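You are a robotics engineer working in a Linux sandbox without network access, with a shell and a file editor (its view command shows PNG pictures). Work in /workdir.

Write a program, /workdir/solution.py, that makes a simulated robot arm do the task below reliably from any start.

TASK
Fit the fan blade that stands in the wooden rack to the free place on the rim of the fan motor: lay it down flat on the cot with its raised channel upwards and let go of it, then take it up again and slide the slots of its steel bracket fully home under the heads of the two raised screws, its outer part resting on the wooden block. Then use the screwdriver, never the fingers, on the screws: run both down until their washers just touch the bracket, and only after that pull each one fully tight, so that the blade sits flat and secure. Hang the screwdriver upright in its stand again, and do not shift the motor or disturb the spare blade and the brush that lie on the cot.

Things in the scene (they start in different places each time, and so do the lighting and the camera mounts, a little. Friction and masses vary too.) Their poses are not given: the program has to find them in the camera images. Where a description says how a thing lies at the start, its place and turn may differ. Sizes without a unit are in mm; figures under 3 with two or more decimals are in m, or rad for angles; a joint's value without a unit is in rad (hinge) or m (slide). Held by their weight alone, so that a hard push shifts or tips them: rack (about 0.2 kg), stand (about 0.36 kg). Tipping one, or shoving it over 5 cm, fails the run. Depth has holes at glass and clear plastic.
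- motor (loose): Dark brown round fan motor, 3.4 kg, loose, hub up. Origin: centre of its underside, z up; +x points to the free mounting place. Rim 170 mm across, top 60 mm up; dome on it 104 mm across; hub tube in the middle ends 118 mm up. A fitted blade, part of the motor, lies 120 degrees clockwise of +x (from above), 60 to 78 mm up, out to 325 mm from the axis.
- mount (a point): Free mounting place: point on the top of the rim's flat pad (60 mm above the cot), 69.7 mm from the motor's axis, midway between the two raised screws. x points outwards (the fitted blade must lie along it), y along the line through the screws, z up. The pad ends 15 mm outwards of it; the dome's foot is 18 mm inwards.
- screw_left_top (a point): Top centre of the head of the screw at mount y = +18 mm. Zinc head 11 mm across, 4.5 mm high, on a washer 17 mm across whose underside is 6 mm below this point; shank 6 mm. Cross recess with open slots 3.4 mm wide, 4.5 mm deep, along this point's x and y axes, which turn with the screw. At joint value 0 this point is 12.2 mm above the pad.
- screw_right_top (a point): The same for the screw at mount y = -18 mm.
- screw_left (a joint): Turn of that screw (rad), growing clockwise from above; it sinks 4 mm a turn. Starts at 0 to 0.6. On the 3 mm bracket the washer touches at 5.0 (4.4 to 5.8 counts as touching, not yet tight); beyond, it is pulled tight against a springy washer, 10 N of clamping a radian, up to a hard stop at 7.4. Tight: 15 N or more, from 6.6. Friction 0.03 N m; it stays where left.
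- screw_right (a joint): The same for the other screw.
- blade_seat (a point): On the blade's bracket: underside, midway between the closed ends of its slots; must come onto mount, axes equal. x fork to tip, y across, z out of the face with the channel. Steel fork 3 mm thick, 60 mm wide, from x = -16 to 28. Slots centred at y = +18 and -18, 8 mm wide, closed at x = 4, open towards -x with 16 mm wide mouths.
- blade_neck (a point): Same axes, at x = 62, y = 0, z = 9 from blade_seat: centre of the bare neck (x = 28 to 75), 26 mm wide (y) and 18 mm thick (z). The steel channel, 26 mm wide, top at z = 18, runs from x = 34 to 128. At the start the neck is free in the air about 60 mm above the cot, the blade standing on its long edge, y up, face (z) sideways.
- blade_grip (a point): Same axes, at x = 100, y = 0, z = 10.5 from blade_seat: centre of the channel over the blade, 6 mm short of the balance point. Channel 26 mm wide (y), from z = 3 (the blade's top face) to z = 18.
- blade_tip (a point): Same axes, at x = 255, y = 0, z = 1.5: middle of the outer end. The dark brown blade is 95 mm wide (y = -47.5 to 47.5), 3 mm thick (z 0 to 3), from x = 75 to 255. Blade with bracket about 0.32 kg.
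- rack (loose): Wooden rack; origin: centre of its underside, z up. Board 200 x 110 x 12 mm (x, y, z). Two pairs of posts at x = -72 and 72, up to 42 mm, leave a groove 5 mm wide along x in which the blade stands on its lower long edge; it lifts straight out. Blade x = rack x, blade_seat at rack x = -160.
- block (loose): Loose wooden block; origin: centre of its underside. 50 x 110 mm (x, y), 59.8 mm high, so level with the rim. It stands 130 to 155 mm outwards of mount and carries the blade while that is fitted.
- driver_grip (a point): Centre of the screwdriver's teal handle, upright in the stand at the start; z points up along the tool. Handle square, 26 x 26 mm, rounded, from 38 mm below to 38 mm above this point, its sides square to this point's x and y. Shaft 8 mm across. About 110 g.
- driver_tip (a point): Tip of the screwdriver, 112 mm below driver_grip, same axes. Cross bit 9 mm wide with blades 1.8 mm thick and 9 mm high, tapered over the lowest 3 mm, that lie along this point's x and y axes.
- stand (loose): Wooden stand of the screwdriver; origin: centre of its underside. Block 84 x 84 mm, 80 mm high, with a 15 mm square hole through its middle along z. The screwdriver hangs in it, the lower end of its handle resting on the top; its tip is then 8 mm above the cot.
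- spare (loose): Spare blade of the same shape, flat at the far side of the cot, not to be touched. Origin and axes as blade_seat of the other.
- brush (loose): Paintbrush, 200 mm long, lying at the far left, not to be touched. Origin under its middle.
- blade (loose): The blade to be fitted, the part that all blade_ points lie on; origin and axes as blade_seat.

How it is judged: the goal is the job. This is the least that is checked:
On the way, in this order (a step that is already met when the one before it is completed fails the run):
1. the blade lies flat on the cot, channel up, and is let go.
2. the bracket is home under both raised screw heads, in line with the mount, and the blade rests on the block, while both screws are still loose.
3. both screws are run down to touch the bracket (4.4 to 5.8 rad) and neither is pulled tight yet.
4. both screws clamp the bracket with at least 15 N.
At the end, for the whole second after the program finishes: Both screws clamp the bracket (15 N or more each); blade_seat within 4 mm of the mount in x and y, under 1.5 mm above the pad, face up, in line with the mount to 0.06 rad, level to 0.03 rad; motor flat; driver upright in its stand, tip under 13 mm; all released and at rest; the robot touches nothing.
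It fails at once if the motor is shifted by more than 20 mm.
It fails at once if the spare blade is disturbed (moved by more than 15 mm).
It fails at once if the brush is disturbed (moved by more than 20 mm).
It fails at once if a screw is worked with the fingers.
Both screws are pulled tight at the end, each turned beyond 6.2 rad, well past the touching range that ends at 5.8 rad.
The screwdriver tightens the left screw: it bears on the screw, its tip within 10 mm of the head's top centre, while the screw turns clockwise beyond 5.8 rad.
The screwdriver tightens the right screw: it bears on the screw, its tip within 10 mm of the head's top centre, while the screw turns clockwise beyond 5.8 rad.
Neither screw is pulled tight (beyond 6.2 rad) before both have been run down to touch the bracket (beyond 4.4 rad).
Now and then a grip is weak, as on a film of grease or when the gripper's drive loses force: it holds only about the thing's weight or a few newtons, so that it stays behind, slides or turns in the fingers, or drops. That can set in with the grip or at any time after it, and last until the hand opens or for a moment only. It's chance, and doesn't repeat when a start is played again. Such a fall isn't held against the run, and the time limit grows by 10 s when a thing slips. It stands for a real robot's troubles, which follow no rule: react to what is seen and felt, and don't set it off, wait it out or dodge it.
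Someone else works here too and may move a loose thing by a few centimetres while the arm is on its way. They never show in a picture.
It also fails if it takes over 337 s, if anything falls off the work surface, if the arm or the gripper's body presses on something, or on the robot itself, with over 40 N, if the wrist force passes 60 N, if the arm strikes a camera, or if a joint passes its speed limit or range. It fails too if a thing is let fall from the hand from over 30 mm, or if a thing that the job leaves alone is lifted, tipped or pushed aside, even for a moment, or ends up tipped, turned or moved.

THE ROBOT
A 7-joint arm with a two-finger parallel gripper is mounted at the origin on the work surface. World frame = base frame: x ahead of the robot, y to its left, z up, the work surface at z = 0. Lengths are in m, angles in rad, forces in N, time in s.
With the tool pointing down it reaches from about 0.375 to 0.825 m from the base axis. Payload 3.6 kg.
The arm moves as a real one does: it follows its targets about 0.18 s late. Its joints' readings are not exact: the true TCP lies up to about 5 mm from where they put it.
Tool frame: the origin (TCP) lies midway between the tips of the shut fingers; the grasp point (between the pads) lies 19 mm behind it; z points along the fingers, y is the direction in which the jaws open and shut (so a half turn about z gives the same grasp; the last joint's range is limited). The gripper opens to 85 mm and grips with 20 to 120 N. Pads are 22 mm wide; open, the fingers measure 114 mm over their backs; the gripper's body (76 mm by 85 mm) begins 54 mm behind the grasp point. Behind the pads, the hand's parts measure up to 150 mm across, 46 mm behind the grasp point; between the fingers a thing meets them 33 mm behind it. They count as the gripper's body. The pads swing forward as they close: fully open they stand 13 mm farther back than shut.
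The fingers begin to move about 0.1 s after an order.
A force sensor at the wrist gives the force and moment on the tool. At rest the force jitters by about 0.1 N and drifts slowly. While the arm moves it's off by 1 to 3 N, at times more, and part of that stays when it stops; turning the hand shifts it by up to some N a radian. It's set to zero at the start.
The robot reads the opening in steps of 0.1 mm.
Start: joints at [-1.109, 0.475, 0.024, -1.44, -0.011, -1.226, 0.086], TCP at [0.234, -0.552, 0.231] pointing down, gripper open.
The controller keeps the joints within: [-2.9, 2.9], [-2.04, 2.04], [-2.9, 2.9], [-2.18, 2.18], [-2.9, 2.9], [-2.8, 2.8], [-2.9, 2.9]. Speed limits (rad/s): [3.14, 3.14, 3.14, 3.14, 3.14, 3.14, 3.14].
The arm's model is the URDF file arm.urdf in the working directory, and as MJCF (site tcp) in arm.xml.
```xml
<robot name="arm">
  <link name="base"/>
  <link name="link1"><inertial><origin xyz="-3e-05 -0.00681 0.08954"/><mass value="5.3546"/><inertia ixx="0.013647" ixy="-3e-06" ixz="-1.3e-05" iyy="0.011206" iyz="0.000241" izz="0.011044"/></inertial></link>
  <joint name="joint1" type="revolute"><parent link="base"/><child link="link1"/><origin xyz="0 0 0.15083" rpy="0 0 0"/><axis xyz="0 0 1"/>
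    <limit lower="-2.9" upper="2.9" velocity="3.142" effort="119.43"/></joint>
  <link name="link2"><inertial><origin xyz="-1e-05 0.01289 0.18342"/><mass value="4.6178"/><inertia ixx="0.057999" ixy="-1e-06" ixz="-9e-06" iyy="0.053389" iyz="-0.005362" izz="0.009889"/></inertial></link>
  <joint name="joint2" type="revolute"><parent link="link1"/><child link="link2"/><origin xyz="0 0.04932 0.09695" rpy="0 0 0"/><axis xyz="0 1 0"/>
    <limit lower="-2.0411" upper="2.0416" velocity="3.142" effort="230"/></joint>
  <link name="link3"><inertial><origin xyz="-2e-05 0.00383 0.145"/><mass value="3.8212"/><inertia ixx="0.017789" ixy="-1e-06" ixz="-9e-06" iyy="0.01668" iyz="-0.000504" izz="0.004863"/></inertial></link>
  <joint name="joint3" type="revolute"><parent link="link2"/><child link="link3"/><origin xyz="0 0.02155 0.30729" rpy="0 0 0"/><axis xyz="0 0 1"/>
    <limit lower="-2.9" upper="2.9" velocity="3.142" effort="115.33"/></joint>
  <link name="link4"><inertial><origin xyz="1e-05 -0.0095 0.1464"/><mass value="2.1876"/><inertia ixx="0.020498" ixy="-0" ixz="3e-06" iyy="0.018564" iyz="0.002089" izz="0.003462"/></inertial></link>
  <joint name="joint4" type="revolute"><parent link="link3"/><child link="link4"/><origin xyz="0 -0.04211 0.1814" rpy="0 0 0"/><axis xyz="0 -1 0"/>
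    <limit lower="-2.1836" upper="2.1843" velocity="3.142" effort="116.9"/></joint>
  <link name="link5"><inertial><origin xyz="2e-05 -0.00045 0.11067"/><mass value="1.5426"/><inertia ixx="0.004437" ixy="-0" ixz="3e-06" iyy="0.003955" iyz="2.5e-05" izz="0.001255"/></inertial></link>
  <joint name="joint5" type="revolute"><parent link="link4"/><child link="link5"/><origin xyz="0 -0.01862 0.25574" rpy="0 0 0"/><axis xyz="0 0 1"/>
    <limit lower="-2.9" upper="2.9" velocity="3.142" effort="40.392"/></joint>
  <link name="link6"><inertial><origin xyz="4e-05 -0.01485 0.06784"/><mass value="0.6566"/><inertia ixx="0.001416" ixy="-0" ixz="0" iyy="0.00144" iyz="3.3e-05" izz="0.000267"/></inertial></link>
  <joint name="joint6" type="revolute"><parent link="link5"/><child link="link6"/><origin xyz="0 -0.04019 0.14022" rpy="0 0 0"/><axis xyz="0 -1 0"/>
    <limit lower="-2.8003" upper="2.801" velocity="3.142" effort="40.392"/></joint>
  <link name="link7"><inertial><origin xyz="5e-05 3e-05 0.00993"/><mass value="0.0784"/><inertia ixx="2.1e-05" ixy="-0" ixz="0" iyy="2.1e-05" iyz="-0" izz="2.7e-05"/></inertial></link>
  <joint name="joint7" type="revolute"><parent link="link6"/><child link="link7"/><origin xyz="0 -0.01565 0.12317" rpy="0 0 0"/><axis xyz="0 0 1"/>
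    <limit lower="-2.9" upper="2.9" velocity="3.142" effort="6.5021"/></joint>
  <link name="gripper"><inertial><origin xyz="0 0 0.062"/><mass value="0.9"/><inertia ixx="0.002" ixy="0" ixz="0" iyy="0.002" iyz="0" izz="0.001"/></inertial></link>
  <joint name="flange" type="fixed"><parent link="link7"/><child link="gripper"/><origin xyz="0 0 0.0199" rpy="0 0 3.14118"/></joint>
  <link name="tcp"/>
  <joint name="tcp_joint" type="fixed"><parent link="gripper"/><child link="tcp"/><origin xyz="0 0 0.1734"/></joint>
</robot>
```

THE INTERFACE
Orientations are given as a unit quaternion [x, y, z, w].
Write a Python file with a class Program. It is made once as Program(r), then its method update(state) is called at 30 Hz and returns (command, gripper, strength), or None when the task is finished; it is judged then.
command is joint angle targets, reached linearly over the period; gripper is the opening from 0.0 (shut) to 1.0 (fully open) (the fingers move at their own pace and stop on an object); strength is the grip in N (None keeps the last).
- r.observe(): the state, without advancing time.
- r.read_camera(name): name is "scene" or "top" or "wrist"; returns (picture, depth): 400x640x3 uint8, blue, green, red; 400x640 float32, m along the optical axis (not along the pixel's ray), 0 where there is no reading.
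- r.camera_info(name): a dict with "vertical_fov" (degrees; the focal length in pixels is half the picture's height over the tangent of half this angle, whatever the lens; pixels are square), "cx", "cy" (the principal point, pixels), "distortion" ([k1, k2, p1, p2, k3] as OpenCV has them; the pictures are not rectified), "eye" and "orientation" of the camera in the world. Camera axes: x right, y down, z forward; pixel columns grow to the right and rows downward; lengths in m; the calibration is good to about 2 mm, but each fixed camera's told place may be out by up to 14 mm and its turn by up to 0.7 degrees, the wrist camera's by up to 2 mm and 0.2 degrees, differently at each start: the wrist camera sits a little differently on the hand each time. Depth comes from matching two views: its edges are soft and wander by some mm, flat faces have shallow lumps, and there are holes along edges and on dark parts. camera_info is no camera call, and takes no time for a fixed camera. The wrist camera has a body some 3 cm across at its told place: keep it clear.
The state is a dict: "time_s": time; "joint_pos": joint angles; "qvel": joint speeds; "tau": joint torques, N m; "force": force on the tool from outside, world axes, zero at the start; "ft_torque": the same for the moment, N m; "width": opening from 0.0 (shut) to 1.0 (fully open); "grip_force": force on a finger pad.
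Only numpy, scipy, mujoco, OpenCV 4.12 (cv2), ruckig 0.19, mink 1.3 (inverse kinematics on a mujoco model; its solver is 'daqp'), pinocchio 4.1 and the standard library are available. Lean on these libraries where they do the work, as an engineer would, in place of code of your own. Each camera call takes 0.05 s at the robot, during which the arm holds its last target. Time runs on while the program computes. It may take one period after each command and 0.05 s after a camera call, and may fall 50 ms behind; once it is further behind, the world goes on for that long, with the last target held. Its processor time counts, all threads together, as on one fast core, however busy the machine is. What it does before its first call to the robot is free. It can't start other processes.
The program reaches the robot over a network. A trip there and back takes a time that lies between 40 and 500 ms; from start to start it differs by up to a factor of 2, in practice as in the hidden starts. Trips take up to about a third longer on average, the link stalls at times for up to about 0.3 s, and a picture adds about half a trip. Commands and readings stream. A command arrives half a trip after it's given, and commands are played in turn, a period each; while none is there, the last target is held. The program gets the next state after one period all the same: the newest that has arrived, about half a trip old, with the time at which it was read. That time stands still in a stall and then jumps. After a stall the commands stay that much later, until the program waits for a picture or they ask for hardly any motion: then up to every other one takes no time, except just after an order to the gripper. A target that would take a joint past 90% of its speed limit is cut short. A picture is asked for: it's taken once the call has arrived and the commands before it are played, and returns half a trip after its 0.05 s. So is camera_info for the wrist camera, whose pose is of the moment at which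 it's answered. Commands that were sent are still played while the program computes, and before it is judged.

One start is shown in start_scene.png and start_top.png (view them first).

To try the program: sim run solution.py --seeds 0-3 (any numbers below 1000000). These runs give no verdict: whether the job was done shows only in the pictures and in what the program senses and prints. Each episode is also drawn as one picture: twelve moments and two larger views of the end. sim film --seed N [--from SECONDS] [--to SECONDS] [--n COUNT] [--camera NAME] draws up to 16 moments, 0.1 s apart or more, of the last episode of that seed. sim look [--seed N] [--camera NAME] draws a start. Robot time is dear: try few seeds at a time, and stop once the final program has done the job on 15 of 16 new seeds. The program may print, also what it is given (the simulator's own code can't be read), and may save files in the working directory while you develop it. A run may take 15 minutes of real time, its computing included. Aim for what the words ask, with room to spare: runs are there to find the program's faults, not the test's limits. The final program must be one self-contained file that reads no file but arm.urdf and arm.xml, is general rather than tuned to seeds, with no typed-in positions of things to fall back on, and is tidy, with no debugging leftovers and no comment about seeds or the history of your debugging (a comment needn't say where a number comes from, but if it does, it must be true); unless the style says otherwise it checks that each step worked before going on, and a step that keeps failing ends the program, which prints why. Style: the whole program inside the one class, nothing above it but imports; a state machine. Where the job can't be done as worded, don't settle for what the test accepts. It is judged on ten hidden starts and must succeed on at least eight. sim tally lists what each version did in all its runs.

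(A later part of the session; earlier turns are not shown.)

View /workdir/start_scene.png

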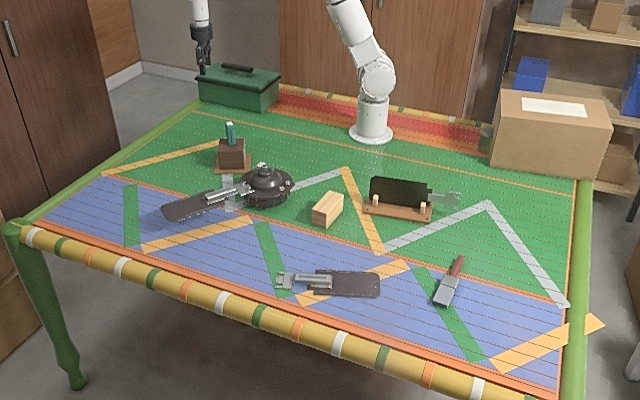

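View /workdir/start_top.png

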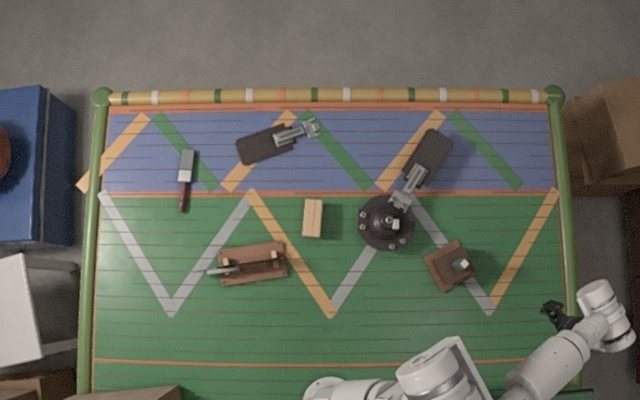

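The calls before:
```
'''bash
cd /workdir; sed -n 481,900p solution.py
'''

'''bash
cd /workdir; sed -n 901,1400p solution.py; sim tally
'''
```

```text
        outwards = self.target()[:2, 3] / np.linalg.norm(self.target()[:2, 3])
        yield from self.move(self.shifted(self.target(), (*-0.5 * sink * outwards, -sink)), 0.008)
        yield from self.wait(0.5)

    def seat_bit(self, stroke):
        """Sets the bit in the recess, leaving the wrist room for the stroke. Returns whether it went in."""
        top = self.screw_top(self.screw)
        ideal = np.arctan2(top[1], top[0]) + min(stroke / 2, self.WRIST_RANGE - np.pi / 4)
        cross = self.yaw_of(self.mount) - self.turns[self.screw]
        entry = self.hand_for_tip(top, ideal + self.wrap(cross - ideal, np.pi / 2))
        yield from self.move(self.raised(entry, 0.012), spin=2.2)
        yield from self.move(self.raised(entry, 0.002), 0.04)
        yield from self.tare()
        touch = yield from self.feel(self.raised(entry, -0.008), 2.5, 0.003)
        yield from self.wait(0.5)
        if touch is not None and abs(entry[2, 3] - touch[2, 3] - self.RECESS_DEPTH) < 0.0012:
            return True
        yield from self.lift_off(0.022)
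        return False

    def bit_missed(self):
        """A second miss calls for a fresh grip on the screwdriver."""
        reason = "the bit did not enter the recess"
        return self.retry(reason, "hang_driver" if self.tries[reason] == 1 else "inspect_screws")

    def driver_slipped(self):
        if self.holds(self.HANDLE_WIDTH, 0.012):
            return self.retry("the screwdriver slipped in the fingers", "hang_driver")
        return self.retry("the screwdriver fell", "search_driver")

    def state_hang_driver(self):
        """Carries the screwdriver to the stand and lowers it until its handle rests on the top."""
        tip_height = (self.target() @ self.tip_in_hand)[2, 3]
        way = (self.raised(self.target(), max(self.TIP_CRUISE - tip_height, 0.01)), self.hand_for_stand_view())
        if not (yield from self.carry(way, self.HANDLE_WIDTH)):
            return self.driver_slipped()
        view = yield from self.look()
        self.driver_unmoved(view)
        if not self.find_stand(view):
            yield from self.move(self.target() @ self.frame((-0.03, 0.05, -0.08)))
            if not self.find_stand((yield from self.look())):
                return self.retry("the stand is not in sight", "hang_driver")
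        mouth = self.hand_for_stand_mouth()
        yield from self.move(self.raised(mouth, 0.05))
        for dx, dy in ((0, 0), (1, 0), (-1, 0), (0, 1), (0, -1)):
            aim = self.shifted(mouth, (mouth @ self.tip_in_hand)[:3, :2] @ (0.005 * dx, 0.005 * dy))
            yield from self.move(self.raised(aim, 0.005), 0.08)
            yield from self.tare()
            if (yield from self.feel(self.raised(aim, -0.008), 1.5, 0.006)) is None:
                break
            yield from self.lift_off(0.012)
        else:
            return self.retry("the tip does not find the stand's hole", "hang_driver")
        if not self.driver_unmoved((yield from self.look()), firmly=False):
            yield from self.lift_off(0.02)
            return self.driver_slipped()
        drop = self.STAND_HEIGHT - self.HANGING_TIP
        yield from self.move(self.raised(aim, 0.007 - drop), 0.05, until=lambda: self.force()[2] > 6)
        yield from self.feel(self.raised(aim, -0.005 - drop), 2.0, 0.005)
        yield from self.let_go(0.07, 0.07)
        return "take_driver"

    def state_search_driver(self):
        """Finds a fallen screwdriver and picks it up by the handle, to be hung in the stand again."""
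        self.opening = self.JAW_SPAN
        for view_pose in self.search_poses(self.hand()[:3, 3]):
            yield from self.travel(view_pose)
            view = yield from self.look()
            if self.find_stand(view) and self.find_hanging_driver(view) is not None:
                return "take_driver"
            grasp = self.find_lying_driver(view)
            if grasp is not None:
                break
        else:
            raise RuntimeError("the screwdriver is neither in its stand nor lying nearby")
        yield from self.travel(self.backed(grasp, 0.13))
        closer = self.find_lying_driver((yield from self.look()))
        grasp = grasp if closer is None else closer
        if not (yield from self.pick(grasp, 0.042, 0.085, self.HANDLE_WIDTH, 0.4, speed=0.008)):
            return self.retry("the fallen screwdriver could not be picked up", "search_driver")
        self.tip_in_hand = self.frame((-self.HANDLE_TO_TIP, 0, -0.008), pitch=-np.pi / 2)
        self.tip_as_seen = self.tip_in_hand.copy()
        yield from self.rise(0.27 - self.target()[2, 3])
        return "hang_driver"

    # ------------------------------------------------------------------ handling

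    def pick(self, grasp, opening, approach, thickness, weight, lift=0.012, speed=0.03):
        """Grips at a pose and lifts a little. Unless the grip is firm and bears the weight, lets go again."""
        self.opening = opening
        yield from self.move(self.backed(grasp, approach))
        yield from self.tare()
        if not (yield from self.move(grasp, speed, until=lambda: self.force()[2] > 4)):
            yield from self.settle()
            yield from self.close()
            if self.firm(thickness):
                if not lift:
                    return True
                yield from self.lift_off(lift)
                yield from self.settle()
                if self.firm(thickness) and self.force()[2] < -weight:
                    return True
                if self.holds(thickness):
                    yield from self.feel(grasp, 1.0)
            yield from self.let_go(opening, approach)
        else:
            yield from self.move(self.backed(grasp, approach + 0.02))
        return False

    def close(self):
        self.opening = 0.0
        start = self.gap()
        for _ in range(round(3 / self.PERIOD)):
            yield
            steady = np.ptp([reading["width"] for reading in self.readings]) < 0.003
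            if steady and self.gap() < start - 0.003 and not self.stalled():
                return

    def let_go(self, opening, distance):
        """Opens the fingers and backs the hand away."""
        self.opening = opening
        for _ in range(round(3 / self.PERIOD)):
            yield
            if self.gap() > opening - 0.004:
                break
        yield from self.move(self.backed(self.target(), distance))

    def carry(self, poses, thickness):
        """Moves through the poses; stops and returns False if the thing in the fingers is lost."""
        def lost():
            return not self.holds(thickness, 0.012)

        for pose in poses:
            if (yield from self.move(pose, until=lost)):
                return False
        yield from self.settle()
        return not lost()

    # ------------------------------------------------------------------ task geometry

    def seat_offset(self):
        return np.linalg.inv(self.mount) @ self.blade

    def hand_for_seat(self, x, y, z):
        """Hand pose that puts the held blade's seat at this offset from the mount."""
        return self.mount @ self.frame((x, y, z)) @ np.linalg.inv(self.blade_in_hand)

    def hand_for_tip(self, point, yaw):
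        """Hand pose that holds the screwdriver upright with its tip on a point."""
        return self.down(point[:2], point[2], yaw) @ np.linalg.inv(self.tip_in_hand)

    def hand_for_stand_mouth(self):
        """Hand pose with the tip at the stand's hole; a slanting hand keeps away from the motor."""
        mouth = self.at(self.stand, z=self.STAND_HEIGHT)
        if self.tip_in_hand[2, 2] > 0.9:
            return self.hand_for_tip(mouth, self.easiest_yaw(mouth, self.yaw_of(self.stand), np.pi / 2))
        poses = [self.hand_for_tip(mouth, yaw) for yaw in np.radians(np.arange(0, 360, 15))]
        for pose in sorted(poses, key=lambda pose: pose[:3, 2] @ (mouth - self.mount[:3, 3])):
            if self.reachable(pose) and self.reachable(self.backed(pose, 0.07)):
                return pose
        raise RuntimeError("the stand is out of reach with the screwdriver held this way")

    def hand_for_stand_view(self):
        """Hand pose, the tip clear of the motor's hub, from which the stand's whole top is in sight."""
        yaw = self.easiest_yaw(self.stand[:2, 3], self.yaw_of(self.stand), np.pi / 2)
        height = self.TIP_CRUISE + np.linalg.norm(self.tip_in_hand[:3, 3])
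        return self.down(self.stand[:2, 3], height, yaw) @ self.frame((-0.04, 0, 0))

    def screw_top(self, index):
        """Top centre of a screw's head; once the washer bears, it sinks at less than half the rate."""
        turn = min(self.turns[index], 0.6 * self.TOUCH_TURN + 0.4 * self.turns[index])
        return self.at(self.mount, 0, self.SCREW_Y[index], self.SCREW_TOP - turn * self.SINK_PER_RAD)

    def search_poses(self, place):
        """Poses for a wide look at a place and to either side of it."""
        radius, bearing = np.clip(np.hypot(*place[:2]), 0.45, 0.65), np.arctan2(place[1], place[0])
        return [self.frame(yaw=bearing + aside) @ self.down((radius, 0), 0.30, 0) for aside in (0, 0.3, -0.3)]

    def leaning(self, flat, angle):
        """Pose of a blade tipped up from lying flat about its -y edge."""
        half = self.BLADE_WIDTH / 2
        return flat @ self.frame((0, -half, 0), roll=angle) @ self.frame((0, half, 0))

    @staticmethod
    def pad_setback(gap):
        """How far the pads have swung back at this opening."""
        return 0.013 * (max(gap - 0.02, 0) / 0.065) ** 1.8

    def choose_site(self):
        """The free, reachable place nearest the rack on which the blade can be laid flat."""
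        cells = self.cot_cells()
        rack = self.frame(self.at(self.blade, 0.160), self.yaw_of(self.blade))
        on_rack = (np.abs((cells - rack[:2, 3]) @ rack[:2, :2]) < (0.10, 0.055)).all(-1)
        room = np.minimum(ndimage.distance_transform_edt(~(self.occupied | on_rack), self.CELL),
                          ndimage.distance_transform_edt(~self.towering, self.CELL) - 0.08)
        under_blade = np.mgrid[-0.12:0.151:0.03, -0.045:0.046:0.03].reshape(2, -1).T
        under_hand = np.mgrid[-0.04:0.041:0.04, 0.07:0.161:0.03].reshape(2, -1).T
        footprint = np.vstack([under_blade, under_hand])
        centres = cells[::4, ::4][room[::4, ::4] > 0.07]
        centres = centres[np.abs(np.linalg.norm(centres, axis=1) - 0.56) < 0.14]
        start = self.at(self.blade, self.BALANCE_X)
        options = []
        for turn in np.radians(np.arange(-180, 180, 15)):
            yaw = self.yaw_of(self.blade) + turn
            covered = centres[:, None] + footprint @ self.frame(yaw=yaw)[:2, :2].T
            clearance = room[self.cell_of(covered)].min(1)
            cost = (np.linalg.norm(centres - start[:2], axis=1) + 0.5 * np.linalg.norm(centres - self.mount[:2, 3], axis=1)
                    + 0.08 * abs(turn) - 5 * np.minimum(clearance, 0.07))
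            options += [(cost[i], *centres[i], yaw) for i in np.flatnonzero(clearance > 0.03)]
        cot = start[2] - self.BLADE_WIDTH / 2 - self.RACK_BOARD
        for _, x, y, yaw in sorted(options)[:600]:
            site = self.frame((x, y, cot), yaw) @ self.frame((-self.BALANCE_X, 0, 0))
            leaning = self.leaning(site, self.LEAN) @ np.linalg.inv(self.blade_in_hand)
            withdrawn = self.shifted(leaning, 0.06 * site[:3, 1] - (0, 0, 0.04))
            if all(map(self.reachable, (self.down((x, y), 0, yaw + np.pi), withdrawn, leaning))):
                return site
        raise RuntimeError("no free place on the cot to lay the blade down")

    # ------------------------------------------------------------------ perception

    def cot_cells(self):
        """Centres of the cells of the map of the cot."""
        axis = (np.arange(2 * self.GRID_HALF + 1) - self.GRID_HALF) * self.CELL
        return np.stack(np.meshgrid(axis, axis, indexing="ij"), -1)

    def cell_of(self, xy):
        index = np.clip(np.rint(xy / self.CELL).astype(int) + self.GRID_HALF, 0, 2 * self.GRID_HALF)
        return index[..., 0], index[..., 1]

    def told_pose(self, name):
        pose = self.frame(self.lenses[name]["eye"])
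        pose[:3, :3] = Rotation.from_quat(self.lenses[name]["orientation"]).as_matrix()
        return pose

    def look(self):
        yield from self.settle()
        return self.take_view("wrist")

    def take_view(self, name):
        """A picture with each pixel's ray, world point and height above the cot (NaN in holes)."""
        picture, depth = self.robot.read_camera(name)
        hand = self.forward(self.robot.observe()["joint_pos"])
        lens = self.lenses[name]
        if "rays" not in lens:
            rows, columns = depth.shape
            focal = rows / 2 / np.tan(np.radians(lens["vertical_fov"]) / 2)
            lens["matrix"] = np.array([[focal, 0, lens["cx"]], [0, focal, lens["cy"]], [0, 0, 1]])
            pixels = np.dstack(np.meshgrid(np.arange(columns), np.arange(rows))).astype(float)
            flat = cv2.undistortPoints(pixels.reshape(-1, 1, 2), lens["matrix"], np.array(lens["distortion"]))
            lens["rays"] = np.dstack([flat.reshape(rows, columns, 2), np.ones(depth.shape)])
        camera = hand @ self.camera_in_hand if name == "wrist" else self.told_pose(name)
        rays = lens["rays"] @ camera[:3, :3].T
        points = camera[:3, 3] + rays * np.where(depth > 0, depth, np.nan)[..., None]
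        sample = points[::4, ::4][np.abs(points[::4, ::4, 2]) < 0.035]
        plane = np.zeros(3)
        if len(sample) > 300:
            basis = np.c_[sample[:, :2], np.ones(len(sample))]
            plane[2] = np.median(sample[:, 2])
            for band in (0.006, 0.003, 0.002) if name == "wrist" else (0.02, 0.01, 0.008):
                near = np.abs(basis @ plane - sample[:, 2]) < band
                plane = np.linalg.lstsq(basis[near], sample[near, 2], rcond=None)[0]

        def cot(xy):
            return xy @ plane[:2] + plane[2]

        return SimpleNamespace(picture=picture, lens=lens, hand=hand, camera=camera, rays=rays, points=points,
                               cot=cot, height=points[..., 2] - cot(points[..., :2]))

    @staticmethod
    def on_level(view, pixels, z):
        """Where these pixels' rays meet the level z."""
        rays, eye = view.rays[pixels], view.camera[:3, 3]
        return eye[:2] + rays[..., :2] * (z - eye[2]) / rays[..., 2:]

    @staticmethod
    def blobs(mask, least):
        """Connected parts of a mask, largest first; pinholes do not split them, specks are dropped."""
        solid = cv2.morphologyEx(mask.astype(np.uint8), cv2.MORPH_CLOSE, np.ones((3, 3)))
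        solid = cv2.morphologyEx(solid, cv2.MORPH_OPEN, np.ones((5, 5)))
        count, labels, stats, _ = cv2.connectedComponentsWithStats(solid)
        order = sorted(range(1, count), key=lambda label: -stats[label, cv2.CC_STAT_AREA])
        return [(labels == label) & mask for label in order if stats[label, cv2.CC_STAT_AREA] >= least]

    def rectangle(self, mask, xy):
        """Centre, yaw of the long side and (long, short) size of the rectangle that fits a mask's outline."""
        rim = mask & ~ndimage.binary_erosion(ndimage.binary_fill_holes(mask))
        outline = xy[rim][:, :2] * 1000
        centre, size, degrees = cv2.minAreaRect(outline.astype(np.float32))

        def outside(box):
            return (np.abs((outline - box[:2]) @ self.frame(yaw=box[2])[:2, :2]) - box[3:] / 2).max(1)

        box = optimize.least_squares(outside, (*centre, np.radians(degrees), *size), loss="cauchy", x_scale="jac",
                                     ftol=1e-4).x
        centre, yaw, size = box[:2] / 1000, box[2], box[3:] / 1000
        return (centre, yaw, size) if size[0] >= size[1] else (centre, yaw + np.pi / 2, size[::-1])

    @staticmethod
    def line(points, forwards):
        """A point on the line through 2-D points, and its direction on the side of `forwards`."""
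        fit = cv2.fitLine((points * 1000).astype(np.float32), cv2.DIST_HUBER, 2, 0.01, 0.001)[:, 0]
        return fit[2:] / 1000, fit[:2] * np.copysign(1, fit[:2] @ forwards)

    def find_layout(self, view):
        """Rough places of mount, stand and blade, and a map of what is in the way on the cot."""
        cells = self.cot_cells()
        usable = (view.height > -0.03) & ~ndimage.binary_dilation(view.height > 0.19, iterations=6)
        where = self.cell_of(view.points[usable][:, :2])
        height = np.full(cells.shape[:2], -1.0)
        np.maximum.at(height, where, view.height[usable])
        colour = np.zeros(height.shape + (3,))
        colour[where] = view.picture[usable]
        gap, nearest = ndimage.distance_transform_edt(height < -0.5, return_indices=True)
        height, colour, unseen = height[tuple(nearest)], colour[tuple(nearest)], gap > 4
        dark = (colour[..., 2] > 0.9 * colour.max(-1)) & (colour.max(-1) < np.median(colour[~unseen].max(-1)))
        self.occupied = unseen | ndimage.binary_opening(dark | (ndimage.gaussian_filter(height, 1.5) > 0.010),
                                                        iterations=2)
        self.towering = unseen | (height > 0.10)
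        self.other_blades = ndimage.binary_opening(dark & (colour[..., 0] > 0.72 * colour[..., 2]), iterations=5)

        tall = (height > 0.035) & ~unseen
        radius = np.hypot(*np.mgrid[-24:25, -24:25]) * self.CELL

        def island(mask, surroundings, inner, outer):
            disc, ring = radius < inner, np.abs(radius - outer) < 0.01
            score = (cv2.filter2D(mask.astype(float), -1, disc / disc.sum())
                     - cv2.filter2D(surroundings.astype(float), -1, ring / ring.sum()))
            return cells.reshape(-1, 2)[score.argmax()], score.max()

        motor, motor_score = island(tall & (height < 0.125), tall | unseen, 0.085, 0.105)

        def strip(yaw, start, end, half_width):
            along, across = np.moveaxis((cells - motor) @ self.frame(yaw=yaw)[:2, :2], -1, 0)
            return (along > start) & (along < end) & (np.abs(across) < half_width)

        spokes = cells[tall & (height < 0.075)] - motor
        spokes = spokes[np.abs(np.linalg.norm(spokes, axis=1) - 0.24) < 0.085]
        bearings = np.arctan2(spokes[:, 1], spokes[:, 0])
        if motor_score < 0.5 or len(bearings) < 200:
            return False
        fitted = max(bearings[::5], key=lambda b: np.sum(np.abs(self.wrap(bearings - b)) < 0.18))
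        spread = self.wrap(bearings - fitted)
        fitted += spread[np.abs(spread) < 0.26].mean()
        yaw = fitted + 2 * np.pi / 3
        self.mount = self.frame((*motor, self.PAD_HEIGHT), yaw) @ self.frame((self.MOUNT_RADIUS, 0, 0))

        tall &= (np.linalg.norm(cells - motor, axis=-1) > 0.10) & ~strip(fitted, 0, 0.35, 0.065)
        stand, stand_score = island(tall & (height > 0.072), tall | unseen, 0.04, 0.09)
        self.stand = self.frame((*stand, 0))

        tall &= np.linalg.norm(cells - stand, axis=-1) > 0.10
        thin = tall & ~ndimage.binary_dilation(ndimage.binary_opening(tall, radius[20:29, 20:29] < 0.021),
                                               iterations=5)
        thin &= (np.abs(np.linalg.norm(cells, axis=-1) - 0.58) < 0.26) & ~ndimage.binary_dilation(unseen, iterations=8)
        densest = cells.reshape(-1, 2)[ndimage.gaussian_filter(thin.astype(float), 6).argmax()]
        ridge = cells[thin & (np.linalg.norm(cells - densest, axis=-1) < 0.2)]
        if stand_score < 0.3 or len(ridge) < 20:
            return False
        _, (dx, dy) = self.line(ridge, ridge.mean(0) - densest)
        self.blade = self.frame((*densest, 0.06), np.arctan2(dy, dx)) @ self.frame((-self.CHANNEL_X, 0, 0))
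        return True

    def find_standing_blade(self, view):
        """Finds the blade in the rack by the upper side of its channel and by its upper edge."""
        for blob in self.blobs(np.abs(view.height - 0.0725) < 0.004, 500):
            centre, yaw, size = self.rectangle(blob, view.points)
            if abs(size[0] - self.CHANNEL_LENGTH) > 0.012 or abs(size[1] - 0.017) > 0.008:
                continue
            local = (view.points[..., :2] - centre) @ self.frame(yaw=yaw)[:2, :2]
            edge = local[(np.abs(view.height - 0.103) < 0.008) & (np.abs(local) < (0.19, 0.03)).all(-1)]
            if len(edge) < 20:
                continue
            if np.median(edge[:, 0]) < 0:
                yaw, local = yaw + np.pi, -local
            board = (np.abs(view.height - 0.012) < 0.003) & (np.abs(local - (0.079, 0.008)) < (0.125, 0.07)).all(-1)
            parts = self.blobs(board, 1500)
            if not parts:
                continue
            middle, board_yaw, board_size = self.rectangle(np.any(parts, axis=0), view.points)
            yaw += self.wrap(board_yaw - yaw, np.pi / 2)
            across = self.frame(yaw=yaw)[:2, 1]
            to_groove = (middle - centre) @ across if abs(board_size[1] - 0.110) < 0.006 else 0.009
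            groove = centre + across * to_groove
            self.blade = (self.frame((*groove, view.cot(groove) + 0.012 + self.BLADE_WIDTH / 2), yaw, roll=np.pi / 2)
                          @ self.frame((-self.CHANNEL_X, 0, -self.BLADE_THICKNESS / 2)))
            return True
        return False

    def planes(self, view, mask, count):
        """Frames, z upwards, of the largest flat faces among the masked pixels (RANSAC)."""
        random = np.random.default_rng(0)
        points = view.points[mask & np.isfinite(view.height)]
        points = points[::1 + len(points) // 3000]
        for _ in range(count):
            if len(points) < 100:
                return
            a, b, c = random.choice(points, (3, 400))
            normals = np.cross(b - a, c - a) + (0, 0, 1e-12)
            normals /= np.linalg.norm(normals, axis=1, keepdims=True)
            on_face = np.abs(points @ normals.T - (a * normals).sum(1)) < 0.0015
            best = on_face[:, (on_face.sum(0) * (np.abs(normals[:, 2]) > 0.75)).argmax()]
            centre = points[best].mean(0)
            normal = np.linalg.eigh(np.cov(points[best].T))[1][:, 0]
            face = self.frame(centre)
            face[:3, :3] = Rotation.align_vectors(normal * np.sign(normal[2]), (0, 0, 1))[0].as_matrix()
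            yield face
            points = points[np.abs((points - centre) @ normal) > 0.004]

    def find_lying_blade(self, view):
        """Finds the blade lying channel up, level or not, by its brown plate and the channel on it."""
        red = view.picture[..., 2]
        brown = (red > 0.92 * view.picture.max(-1)) & (view.picture[..., 0] > 0.55 * red)
        near = np.linalg.norm(view.points[..., :2] - self.at(self.blade, self.BALANCE_X)[:2], axis=-1) < 0.35
        middle = self.at(self.blade, self.CHANNEL_X)[:2]
        levels = [self.frame((*middle, view.cot(middle) + z)) for z in (0, self.PAD_HEIGHT)]
        aloft = brown & near & (view.height > 0.004) & (self.seen_from(view.hand, view.points)[..., 2] > 0.005)
        slopes = (self.backed(face, self.BLADE_THICKNESS) for face in self.planes(view, aloft, 6))
        for undersides in (levels, slopes):
            for underside in undersides:
                blade = self.blade_on_plane(view, underside, brown, near)
```

```text
                if blade is not None:
                    self.blade = blade
                    return True
        return False

    def blade_on_plane(self, view, underside, brown, near):
        """Pose of the loose blade if its underside lies in this plane, else None."""
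        local = self.seen_from(underside, view.points)
        for blob in self.blobs(near & (np.abs(local[..., 2] - self.CHANNEL_TOP) < 0.005), 500):
            centre, yaw, size = self.rectangle(blob, local)
            if abs(size[0] - self.CHANNEL_LENGTH) > 0.010 or abs(size[1] - self.CHANNEL_WIDTH) > 0.007:
                continue
            options = []
            for direction in (yaw, yaw + np.pi):
                blade = underside @ self.frame((*centre, 0), direction) @ self.frame((-self.CHANNEL_X, 0, 0))
                x, y, z = np.moveaxis(self.seen_from(blade, view.points), -1, 0)
                plate = (np.abs(x - 0.17) < 0.075) & (np.abs(np.abs(y) - 0.034) < 0.007) & (z < 0.03)
                flush = brown & (np.abs(z - self.BLADE_THICKNESS) < 0.003)
                options.append(((plate & flush).sum() / (plate.sum() + 100), blade))
            share, blade = max(options, key=lambda option: option[0])
            spine = np.array([self.at(blade, x, y)[:2] for x in (0.16, 0.19, 0.22) for y in (-0.02, 0.02)])
            if share > 0.45 and self.other_blades[self.cell_of(spine)].mean() < 0.6:
                return blade
        return None

    def find_blade_in_hand(self, view):
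        """Checks how the channel sits between the fingers, and takes note if it has slipped."""
        x, y, z = np.moveaxis(self.seen_from(view.hand @ self.blade_in_hand, view.points), -1, 0)
        strip = (np.abs(y) < 0.008) & (np.abs(z - self.CHANNEL_TOP) < 0.025)
        top = strip & (np.abs(x - self.CHANNEL_X) < 0.036)
        if top.sum() < 500:
            return False
        (x0, z0), along = self.line(np.c_[x[top], z[top]], (1, 0))
        moved = self.frame((x0, 0, z0), pitch=-np.arctan2(along[1], along[0]))
        local = self.seen_from(moved, np.c_[x[strip], y[strip], z[strip]])
        near_end = np.percentile(local[np.abs(local[:, 2]) < 0.004, 0], 0.5)
        moved = moved @ self.frame((near_end - self.CHANNEL_X + self.CHANNEL_LENGTH / 2, 0, -self.CHANNEL_TOP))
        if abs(along[1]) > 0.012 or np.abs(moved[:3, 3]).max() > 0.0035:
            self.blade_in_hand = self.blade_in_hand @ moved
            self.say("the blade has shifted in the fingers")
        return True

    def find_screws(self, view):
        """Updates the mount and the screws' turns (each to the nearest quarter turn) from a picture."""
        grey = cv2.cvtColor(view.picture, cv2.COLOR_BGR2GRAY).astype(np.float32)
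        pitch, half = 0.0005, 170
        level = self.SCREW_TOP - self.RECESS_DEPTH - self.turns.mean() * self.SINK_PER_RAD
        grid = np.moveaxis(np.mgrid[-half:half + 1, -half:half + 1], 0, -1) * pitch
        to_camera = np.linalg.inv(view.camera) @ self.mount
        spots = grid.reshape(-1, 2) @ to_camera[:3, :2].T + self.at(to_camera, z=level)
        pixels = self.project(view, spots).reshape(grid.shape).astype(np.float32)
        plan = cv2.remap(grey, pixels, None, cv2.INTER_LINEAR)
        on_rim = cv2.remap((np.abs(view.height - 0.069) < 0.009).astype(np.float32), pixels, None, cv2.INTER_LINEAR)
        patch = grid[half - 16:half + 17, half - 16:half + 17]
        washer = (np.linalg.norm(patch, axis=-1) < 0.008).astype(np.float32)
        eye = np.linalg.inv(to_camera)[:3, 3]
        layers = np.array([patch + eye[:2] / eye[2] * z for z in np.linspace(self.RECESS_DEPTH, 0, 5)]) * 1000
        heads = [(self.draw_head(layers, yaw) @ (1, 0.35, 0.85)).astype(np.float32) for yaw in np.arange(8) * np.pi / 16]
        likeness = np.max([cv2.matchTemplate(plan, head, cv2.TM_CCOEFF_NORMED, mask=washer) for head in heads], axis=0)
        likeness = np.pad(np.nan_to_num(likeness, posinf=0, neginf=0), 16) * (cv2.blur(on_rim, (21, 21)) > 0.6)
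        best = (0, None, None)
        for turn in np.arange(-0.3, 0.31, 0.025):
            reach = self.frame(yaw=turn)[:2, 1] * self.SCREW_Y[0]
            shift = np.rint(reach / pitch).astype(int)
            pair = np.minimum(np.roll(likeness, shift, (0, 1)), np.roll(likeness, -shift, (0, 1)))
            if pair.max() > best[0]:
                best = (pair.max(), grid.reshape(-1, 2)[pair.argmax()], reach)
        score, middle, reach = best
        if score < 0.2:
            return False
        left, right = (self.fit_head(view, grey, self.at(self.mount, *(middle + side * reach))[:2],
                                     self.screw_top(index)[2]) for index, side in enumerate((1, -1)))
        if min(left.quality, right.quality) < 0.45 or abs(np.linalg.norm(left.xy - right.xy) - 0.036) > 0.0015:
            return False
        dx, dy = left.xy - right.xy
        yaw = np.arctan2(-dx, dy)
        self.mount = self.frame((*(left.xy + right.xy) / 2, self.mount[2, 3]), yaw)
        self.turns += self.wrap(yaw - np.array([left.yaw, right.yaw]) - self.turns, np.pi / 2)
        return True

    @staticmethod
    def project(view, points):
        """Pixels of points given in the camera's frame."""
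        return cv2.projectPoints(points, np.zeros(3), np.zeros(3), view.lens["matrix"],
                                 np.array(view.lens["distortion"]))[0][:, 0]

    def draw_head(self, layers, yaw):
        """How much of each ray meets a lug's top, a lug's side and the washer; the rest is dark recess.

        layers: where the rays cross levels from the head's top down to the washer, mm from its axis.
        """
        def inside(margin):
            return 0.5 + 0.5 * np.tanh(margin / 0.4)

        local = layers @ self.frame(yaw=yaw)[:2, :2]
        lugs = inside(1.7 - np.abs(np.abs(local) - 3.4)).prod(-1)
        hidden = lugs.max(0)
        washer = inside(np.linalg.norm(local[-1], axis=-1) - 5.6)
        return np.stack([lugs[0], hidden - lugs[0], (1 - hidden) * washer], -1)

    def fit_head(self, view, grey, xy, top):
        """Fits the drawing of a screw head to the picture, whatever the light."""
        patch = np.linalg.norm(self.on_level(view, ..., top - self.RECESS_DEPTH) - xy, axis=-1) < 0.0078
        levels = top - np.linspace(0, self.RECESS_DEPTH, 5)
        layers = np.array([self.on_level(view, patch, z) - xy for z in levels]) * 1000
        shades = grey[patch]

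        def misfit(guess):
            parts = np.c_[self.draw_head(layers - guess[:2], guess[2]), np.ones(len(shades))]
            return parts @ optimize.nnls(parts, shades)[0] - shades

        start = min((np.array([0, 0, yaw]) for yaw in np.arange(1, 1 + np.pi / 2, 0.15)),
                    key=lambda guess: np.sum(misfit(guess) ** 2))
        fit = optimize.least_squares(misfit, start, x_scale=(1, 1, 0.2), ftol=1e-4, max_nfev=20)
        return SimpleNamespace(xy=xy + fit.x[:2] / 1000, yaw=fit.x[2], quality=1 - fit.fun.var() / shades.var())

    def find_stand(self, view):
        """Finds the stand by its square top."""
        near = np.linalg.norm(view.points[..., :2] - self.stand[:2, 3], axis=-1) < 0.15
        for blob in self.blobs(near & (np.abs(view.height - self.STAND_HEIGHT) < 0.004), 2500):
            centre, yaw, size = self.rectangle(blob, view.points)
            if np.abs(size - 0.084).max() < 0.006:
                self.stand = self.frame((*centre, view.cot(centre)), yaw)
                return True
        return False

    @staticmethod
    def greenish(view):
        """The teal handle mirrors the mat, so only its height tells the two apart."""
        return view.picture[..., 1] > 1.08 * view.picture[..., 2]

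    def find_hanging_driver(self, view):
        """Pose of the pale cap of the handle that hangs in the stand, or None."""
        near = np.linalg.norm(view.points[..., :2] - self.stand[:2, 3], axis=-1) < 0.03
        top = ndimage.binary_closing(near & (np.abs(view.height - self.CAP_HEIGHT) < 0.008), iterations=2)
        if top.sum() < 300:
            return None
        red = view.picture[..., 2]
        pale = ndimage.binary_dilation(top, iterations=6) & (red > 0.75 * np.percentile(red[top], 80))
        for blob in self.blobs(pale, 200):
            z = np.nanmedian(view.points[blob][:, 2]) - 0.001
            centre, yaw, size = self.rectangle(blob, self.on_level(view, ..., z))
            if size[0] < 0.03 and size[0] - size[1] < 0.003:
                return self.frame((*centre, z), yaw)
        return None

    def find_driver_in_hand(self, view):
        """Pose of the tip in the hand (z from handle to tip), from the handle's near face; or None."""
        local = self.seen_from(view.hand, view.points)
        between = (np.abs(local[..., 1]) < 0.008) & (np.linalg.norm(local, axis=-1) < 0.075)
        face = local[between & self.greenish(view)]
        if len(face) < 300:
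            return None
        profile = np.unique(np.round(face[:, ::2], 3), axis=0)
        normals = np.array([(np.cos(angle), np.sin(angle)) for angle in np.arange(0, np.pi, 0.03)])
        offsets = np.arange(-0.08, 0.08, 0.002)
        votes = np.array([np.histogram(profile @ normal, offsets)[0] for normal in normals])
        best_normal, best_offset = np.unravel_index(votes.argmax(), votes.shape)
        middle = np.abs(face[:, ::2] @ normals[best_normal] - offsets[best_offset] - 0.001) < 0.002
        for _ in range(3):
            (x, z), (dx, dz) = self.line(face[middle][:, ::2], self.tip_in_hand[:3:2, 2])
            on_face = self.frame((x, 0, z), pitch=np.arctan2(dx, dz))
            out, _, along = self.seen_from(on_face, face).T
            shoulder = np.percentile(along[np.abs(out) < 0.003], 1)
            middle = (np.abs(along - shoulder - 0.031) < 0.026) & (np.abs(out) < 0.003)
            if middle.sum() < 100:
                return None
        inwards = -np.sign(self.seen_from(on_face, self.camera_in_hand[:3, 3])[0])
        return on_face @ self.frame((inwards * self.HANDLE_WIDTH / 2, 0, shoulder + 0.036 + self.HANDLE_TO_TIP))

    def find_lying_driver(self, view):
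        """Grasp on the handle of a lying screwdriver, the camera on the side of its cap; or None."""
        below_hand = self.seen_from(view.hand, view.points)[..., 2] > 0.02
        for blob in self.blobs(self.greenish(view) & (view.height > 0.012) & below_hand, 500):
            for face in self.planes(view, blob, 1):
                local = self.seen_from(face, view.points)
                for top in self.blobs(blob & (np.abs(local[..., 2]) < 0.004), 400)[:1]:
                    centre, yaw, size = self.rectangle(top, local)
                    if abs(size[0] - 0.072) > 0.012 or abs(size[1] - 0.024) > 0.007:
                        continue
                    x, y, z = np.moveaxis(self.seen_from(self.frame((*centre, 0), yaw), local), -1, 0)
                    beyond = (np.abs(np.abs(x) - 0.075) < 0.028) & (np.abs(z + 0.012) < 0.008) & (np.abs(y) < 0.014)
                    shaft_side = np.sum(np.sign(x[beyond]) * np.sign(0.007 - np.abs(y[beyond])))
                    return face @ self.down(centre, -0.021, yaw + np.pi * (shaft_side > 0))
        return None

    # ------------------------------------------------------------------ sensing

    def mean(self, key, count=3):
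        return np.mean([reading[key] for reading in list(self.readings)[-count:]], axis=0)

    def hand(self):
        return self.forward(self.readings[-1]["joint_pos"])

    def target(self):
        return self.forward(self.command)

    def force(self):
        return self.mean("force") - self.force_zero

    def gap(self):
        return self.readings[-1]["width"] * self.JAW_SPAN

    def holds(self, thickness, extra=0.002):
        """Whether the fingers have stopped on a thing of this thickness; the pads give a little."""
        return max(thickness - 0.0045, 0.0004) < self.gap() < thickness + extra

    def firm(self, thickness):
        return self.holds(thickness) and self.mean("grip_force") > 0.55 * self.GRIP

    def driver_unmoved(self, view, firmly=True):
        """Whether the screwdriver sits in the hand as before; if not, takes note of how it sits now."""
        seen = self.find_driver_in_hand(view)
        if seen is None:
            return False
        aside, _, along = np.abs(self.seen_from(self.tip_as_seen, seen[:3, 3]))
        if aside > 0.003 or along > 0.001:
            self.tip_in_hand, self.tip_as_seen = seen, seen.copy()
            return False
        return not firmly or self.firm(self.HANDLE_WIDTH)

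    def stalled(self):
        return self.readings[-1]["time_s"] == self.readings[-3]["time_s"]

    # ------------------------------------------------------------------ motion

    def forward(self, joints):
        self.arm.update(np.array(joints))
        return self.arm.get_transform_frame_to_world("tcp", "site").as_matrix()

    def inverse(self, pose, start):
        self.arm.update(np.array(start))
        self.tcp_task.set_target(mink.SE3.from_matrix(pose))
        for _ in range(20):
            change = mink.solve_ik(self.arm, [self.tcp_task, self.elbow_task], 1.0, "daqp", damping=1e-6,
                                   limits=self.limits)
            largest = np.abs(change).max()
            self.arm.integrate_inplace(change, 0.4 / max(largest, 0.4))
            if largest < 1e-3:
                break
        return self.arm.q.copy()

    def reachable(self, pose):
        bearing = np.arctan2(pose[1, 3], pose[0, 3])
        twist = self.wrap(bearing - self.heading(pose))
        if abs(twist) > 2.6:
            return False
        joints = self.inverse(pose, (bearing, 0.5, 0, -1.6, 0, -1.1, twist))
        return (np.abs(self.forward(joints) - pose).max() < 1e-3 and joints[5] < -0.4
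                and (np.abs(joints) < (2.7, 1.9, 0.1, 2.12, 2.0, 2.2, 2.7)).all())

    def profile(self, rate, acceleration):
        """Smooth progress from 0 to 1, a value per period."""
        request = ruckig.InputParameter(1)
        request.current_position, request.target_position = [0.0], [1.0]
        request.max_velocity, request.max_acceleration = [rate], [acceleration]
        request.max_jerk = [8 * acceleration]
        path = ruckig.Trajectory(1)
        ruckig.Ruckig(1).calculate(request, path)
        times = np.linspace(0, path.duration, int(path.duration / self.PERIOD) + 2)[1:]
        return [path.at_time(time)[0][0] for time in times]

    def step(self, pose):
        """Commands a nearby pose, over several periods if a joint would otherwise go too fast."""
        start, end = self.command, self.inverse(pose, self.command)
        count = int(np.abs(end - start).max() / (2.3 * self.PERIOD)) + 1
        for self.command in np.linspace(start, end, count + 1)[1:]:
            yield

    def move(self, goal, speed=0.3, spin=1.8, until=None):
        """Moves the hand to a pose, turning it the way round that the last joint allows.

        Short moves are straight, long ones curve round the base. Returns whether `until` stopped it.
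        """
        ends = (self.target(), goal)
        places = np.array([pose[:3, 3] for pose in ends])
        polar = np.array([(np.hypot(x, y), np.arctan2(y, x)) for x, y, _ in places])
        yaws = polar[:, 1] + self.wrap(np.array([self.heading(pose) for pose in ends]) - polar[:, 1])
        first, last = (Rotation.from_euler("z", -yaw) * Rotation.from_matrix(pose[:3, :3])
                       for yaw, pose in zip(yaws, ends))
        tilt = (first.inv() * last).as_rotvec()
        length = max(np.linalg.norm(places[1] - places[0]), 1e-4)
        angle = max(np.ptp(yaws), np.ptp(yaws - polar[:, 1]), 2 * np.linalg.norm(tilt), 1e-3)
        for share in self.profile(min(speed / length, spin / angle), min(0.7 / length, 4.0 / angle)):
            while until and speed < 0.1 and self.stalled():
                yield
            if until and until():
                return True
            mix = np.array([1 - share, share])
            pose = self.frame(mix @ places, mix @ yaws)
            if length > 0.15:
                radius, bearing = mix @ polar
                pose[:2, 3] = radius * np.cos(bearing), radius * np.sin(bearing)
            pose[:3, :3] = pose[:3, :3] @ (first * Rotation.from_rotvec(share * tilt)).as_matrix()
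            yield from self.step(pose)
        return False

    def rise(self, distance, speed=0.2):
        yield from self.move(self.raised(self.target(), distance), speed)

    def lift_off(self, distance):
        """Rises straight out of a contact: each joint is led by the lag that its friction causes."""
        start = self.target()
        lead = self.FRICTION_LAG * np.sign(self.inverse(self.raised(start, 0.002), self.command) - self.command)
        for share in self.profile(0.04 / distance, 0.15 / distance):
            self.command = self.inverse(self.raised(start, share * distance), self.command) + lead * (1 - share)
            yield

    def travel(self, goal):
        """Moves the empty hand, above everything on the cot unless the goal is close by."""
        start = self.target()
        if np.linalg.norm(goal[:3, 3] - start[:3, 3]) > 0.13:
            if start[2, 3] < self.CRUISE_HEIGHT - 0.035:
                yield from self.rise(self.CRUISE_HEIGHT - start[2, 3])
            if goal[2, 3] < self.CRUISE_HEIGHT - 0.035:
                yield from self.move(self.raised(goal, self.CRUISE_HEIGHT - goal[2, 3]))
        yield from self.move(goal)

    def feel(self, goal, force, speed=FEEL_SPEED):
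        """Lowers the hand until something pushes back; returns the pose there, or None."""
        def pushed():
            return self.force()[2] > force

        stopped = yield from self.move(goal, speed, until=pushed)
        for _ in range(round(0.7 / self.PERIOD)):
            if stopped or pushed():
                return self.hand()
            yield
        return None

    def twist(self, angle, rate):
        """Turns the last joint alone, clockwise from above, at a steady rate."""
        end = self.command + np.eye(7)[6] * angle
        for self.command in np.linspace(self.command, end, int(abs(angle) / rate / self.PERIOD) + 2)[1:]:
            yield

    def wait(self, seconds):
        for _ in range(round(seconds / self.PERIOD)):
            yield

    def settle(self, patience=2.5):
        """Waits until the arm has reached its target."""
        goal = self.target()
        for _ in range(round(patience / self.PERIOD)):
            yield
            error = np.abs(self.hand() - goal)
            if error[:3, 3].max() < 0.0003 and error[:3, :3].max() < 0.002:
                return

    def tare(self):
        yield from self.settle()
        yield from self.wait(0.15)
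        self.force_zero = self.mean("force", 6)

    # ------------------------------------------------------------------ poses

    @staticmethod
    def frame(place=(0, 0, 0), yaw=0.0, pitch=0.0, roll=0.0):
        pose = np.eye(4)
        pose[:3, :3] = Rotation.from_euler("ZYX", (yaw, pitch, roll)).as_matrix()
        pose[:3, 3] = place
        return pose

    def down(self, xy, z, yaw):
        """Pose of the hand pointing down, its camera on the side given by yaw."""
        return self.frame((*xy, z), yaw, roll=np.pi)

    def shifted(self, pose, offset):
        return self.frame(offset) @ pose

    def raised(self, pose, distance):
        return self.shifted(pose, (0, 0, distance))

    def backed(self, hand, distance):
        return hand @ self.frame((0, 0, -distance))

    def easiest_yaw(self, place, yaw, symmetry):
        """Of the equivalent yaws, the one that keeps the last joint nearest its middle."""
        bearing = np.arctan2(place[1], place[0])
        return bearing + self.wrap(yaw - bearing, symmetry)

    @staticmethod
    def at(pose, x=0.0, y=0.0, z=0.0):
        return pose[:3] @ (x, y, z, 1)

    @staticmethod
    def seen_from(pose, points):
        return (points - pose[:3, 3]) @ pose[:3, :3]

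    @staticmethod
    def yaw_of(pose):
        return np.arctan2(pose[1, 0], pose[0, 0])

    @staticmethod
    def heading(hand):
        """The hand's yaw once it is swung to point down by the shortest way."""
        return np.arctan2(hand[1, 0] + hand[0, 1], hand[0, 0] - hand[1, 1])

    @staticmethod
    def wrap(angle, period=2 * np.pi):
        return (angle + period / 2) % period - period / 2
versions 1-3: 6 runs
version 4, dev.py: 1 runs, on seeds 0; peak wrist force 13 N, highest fall 16 mm, largest shift of a thing to be left alone 2 mm
version 5, dev.py: 1 runs, on seeds 0; peak wrist force 34 N, highest fall 1 mm, largest shift of a thing to be left alone 6 mm
version 6, dev.py: 1 runs, on seeds 0; peak wrist force 45 N, highest fall 1 mm, largest shift of a thing to be left alone 5 mm
version 7, dev.py: 4 runs, on seeds 1-4; peak wrist force 27 N, highest fall 1 mm, largest shift of a thing to be left alone 4 mm
version 8, dev.py: 1 runs, on seeds 0; peak wrist force 59 N, highest fall 0 mm, largest shift of a thing to be left alone 3 mm
version 9, dev.py: 4 runs, on seeds 5-8; peak wrist force 22 N, highest fall 1 mm, largest shift of a thing to be left alone 3 mm
version 10, dev.py: 3 runs, on seeds 5-7; peak wrist force 35 N, highest fall 1 mm, largest shift of a thing to be left alone 6 mm
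version 11, dev.py: 4 runs, on seeds 8-11; peak wrist force 38 N, highest fall 2 mm, largest shift of a thing to be left alone 0 mm
version 12, dev.py: 1 runs, on seeds 12; peak wrist force 13 N, highest fall 47 mm, largest shift of a thing to be left alone 0 mm
version 13, dev.py: 2 runs, on seeds 13-14; peak wrist force 17 N, highest fall 124 mm, largest shift of a thing to be left alone 9 mm
version 14, dev.py: 1 runs, on seeds 12; peak wrist force 31 N, highest fall 81 mm, largest shift of a thing to be left alone 0 mm
version 15, dev.py: 2 runs, on seeds 13-14; peak wrist force 33 N, highest fall 122 mm, largest shift of a thing to be left alone 1 mm
The program as it stands hasn't run.
```

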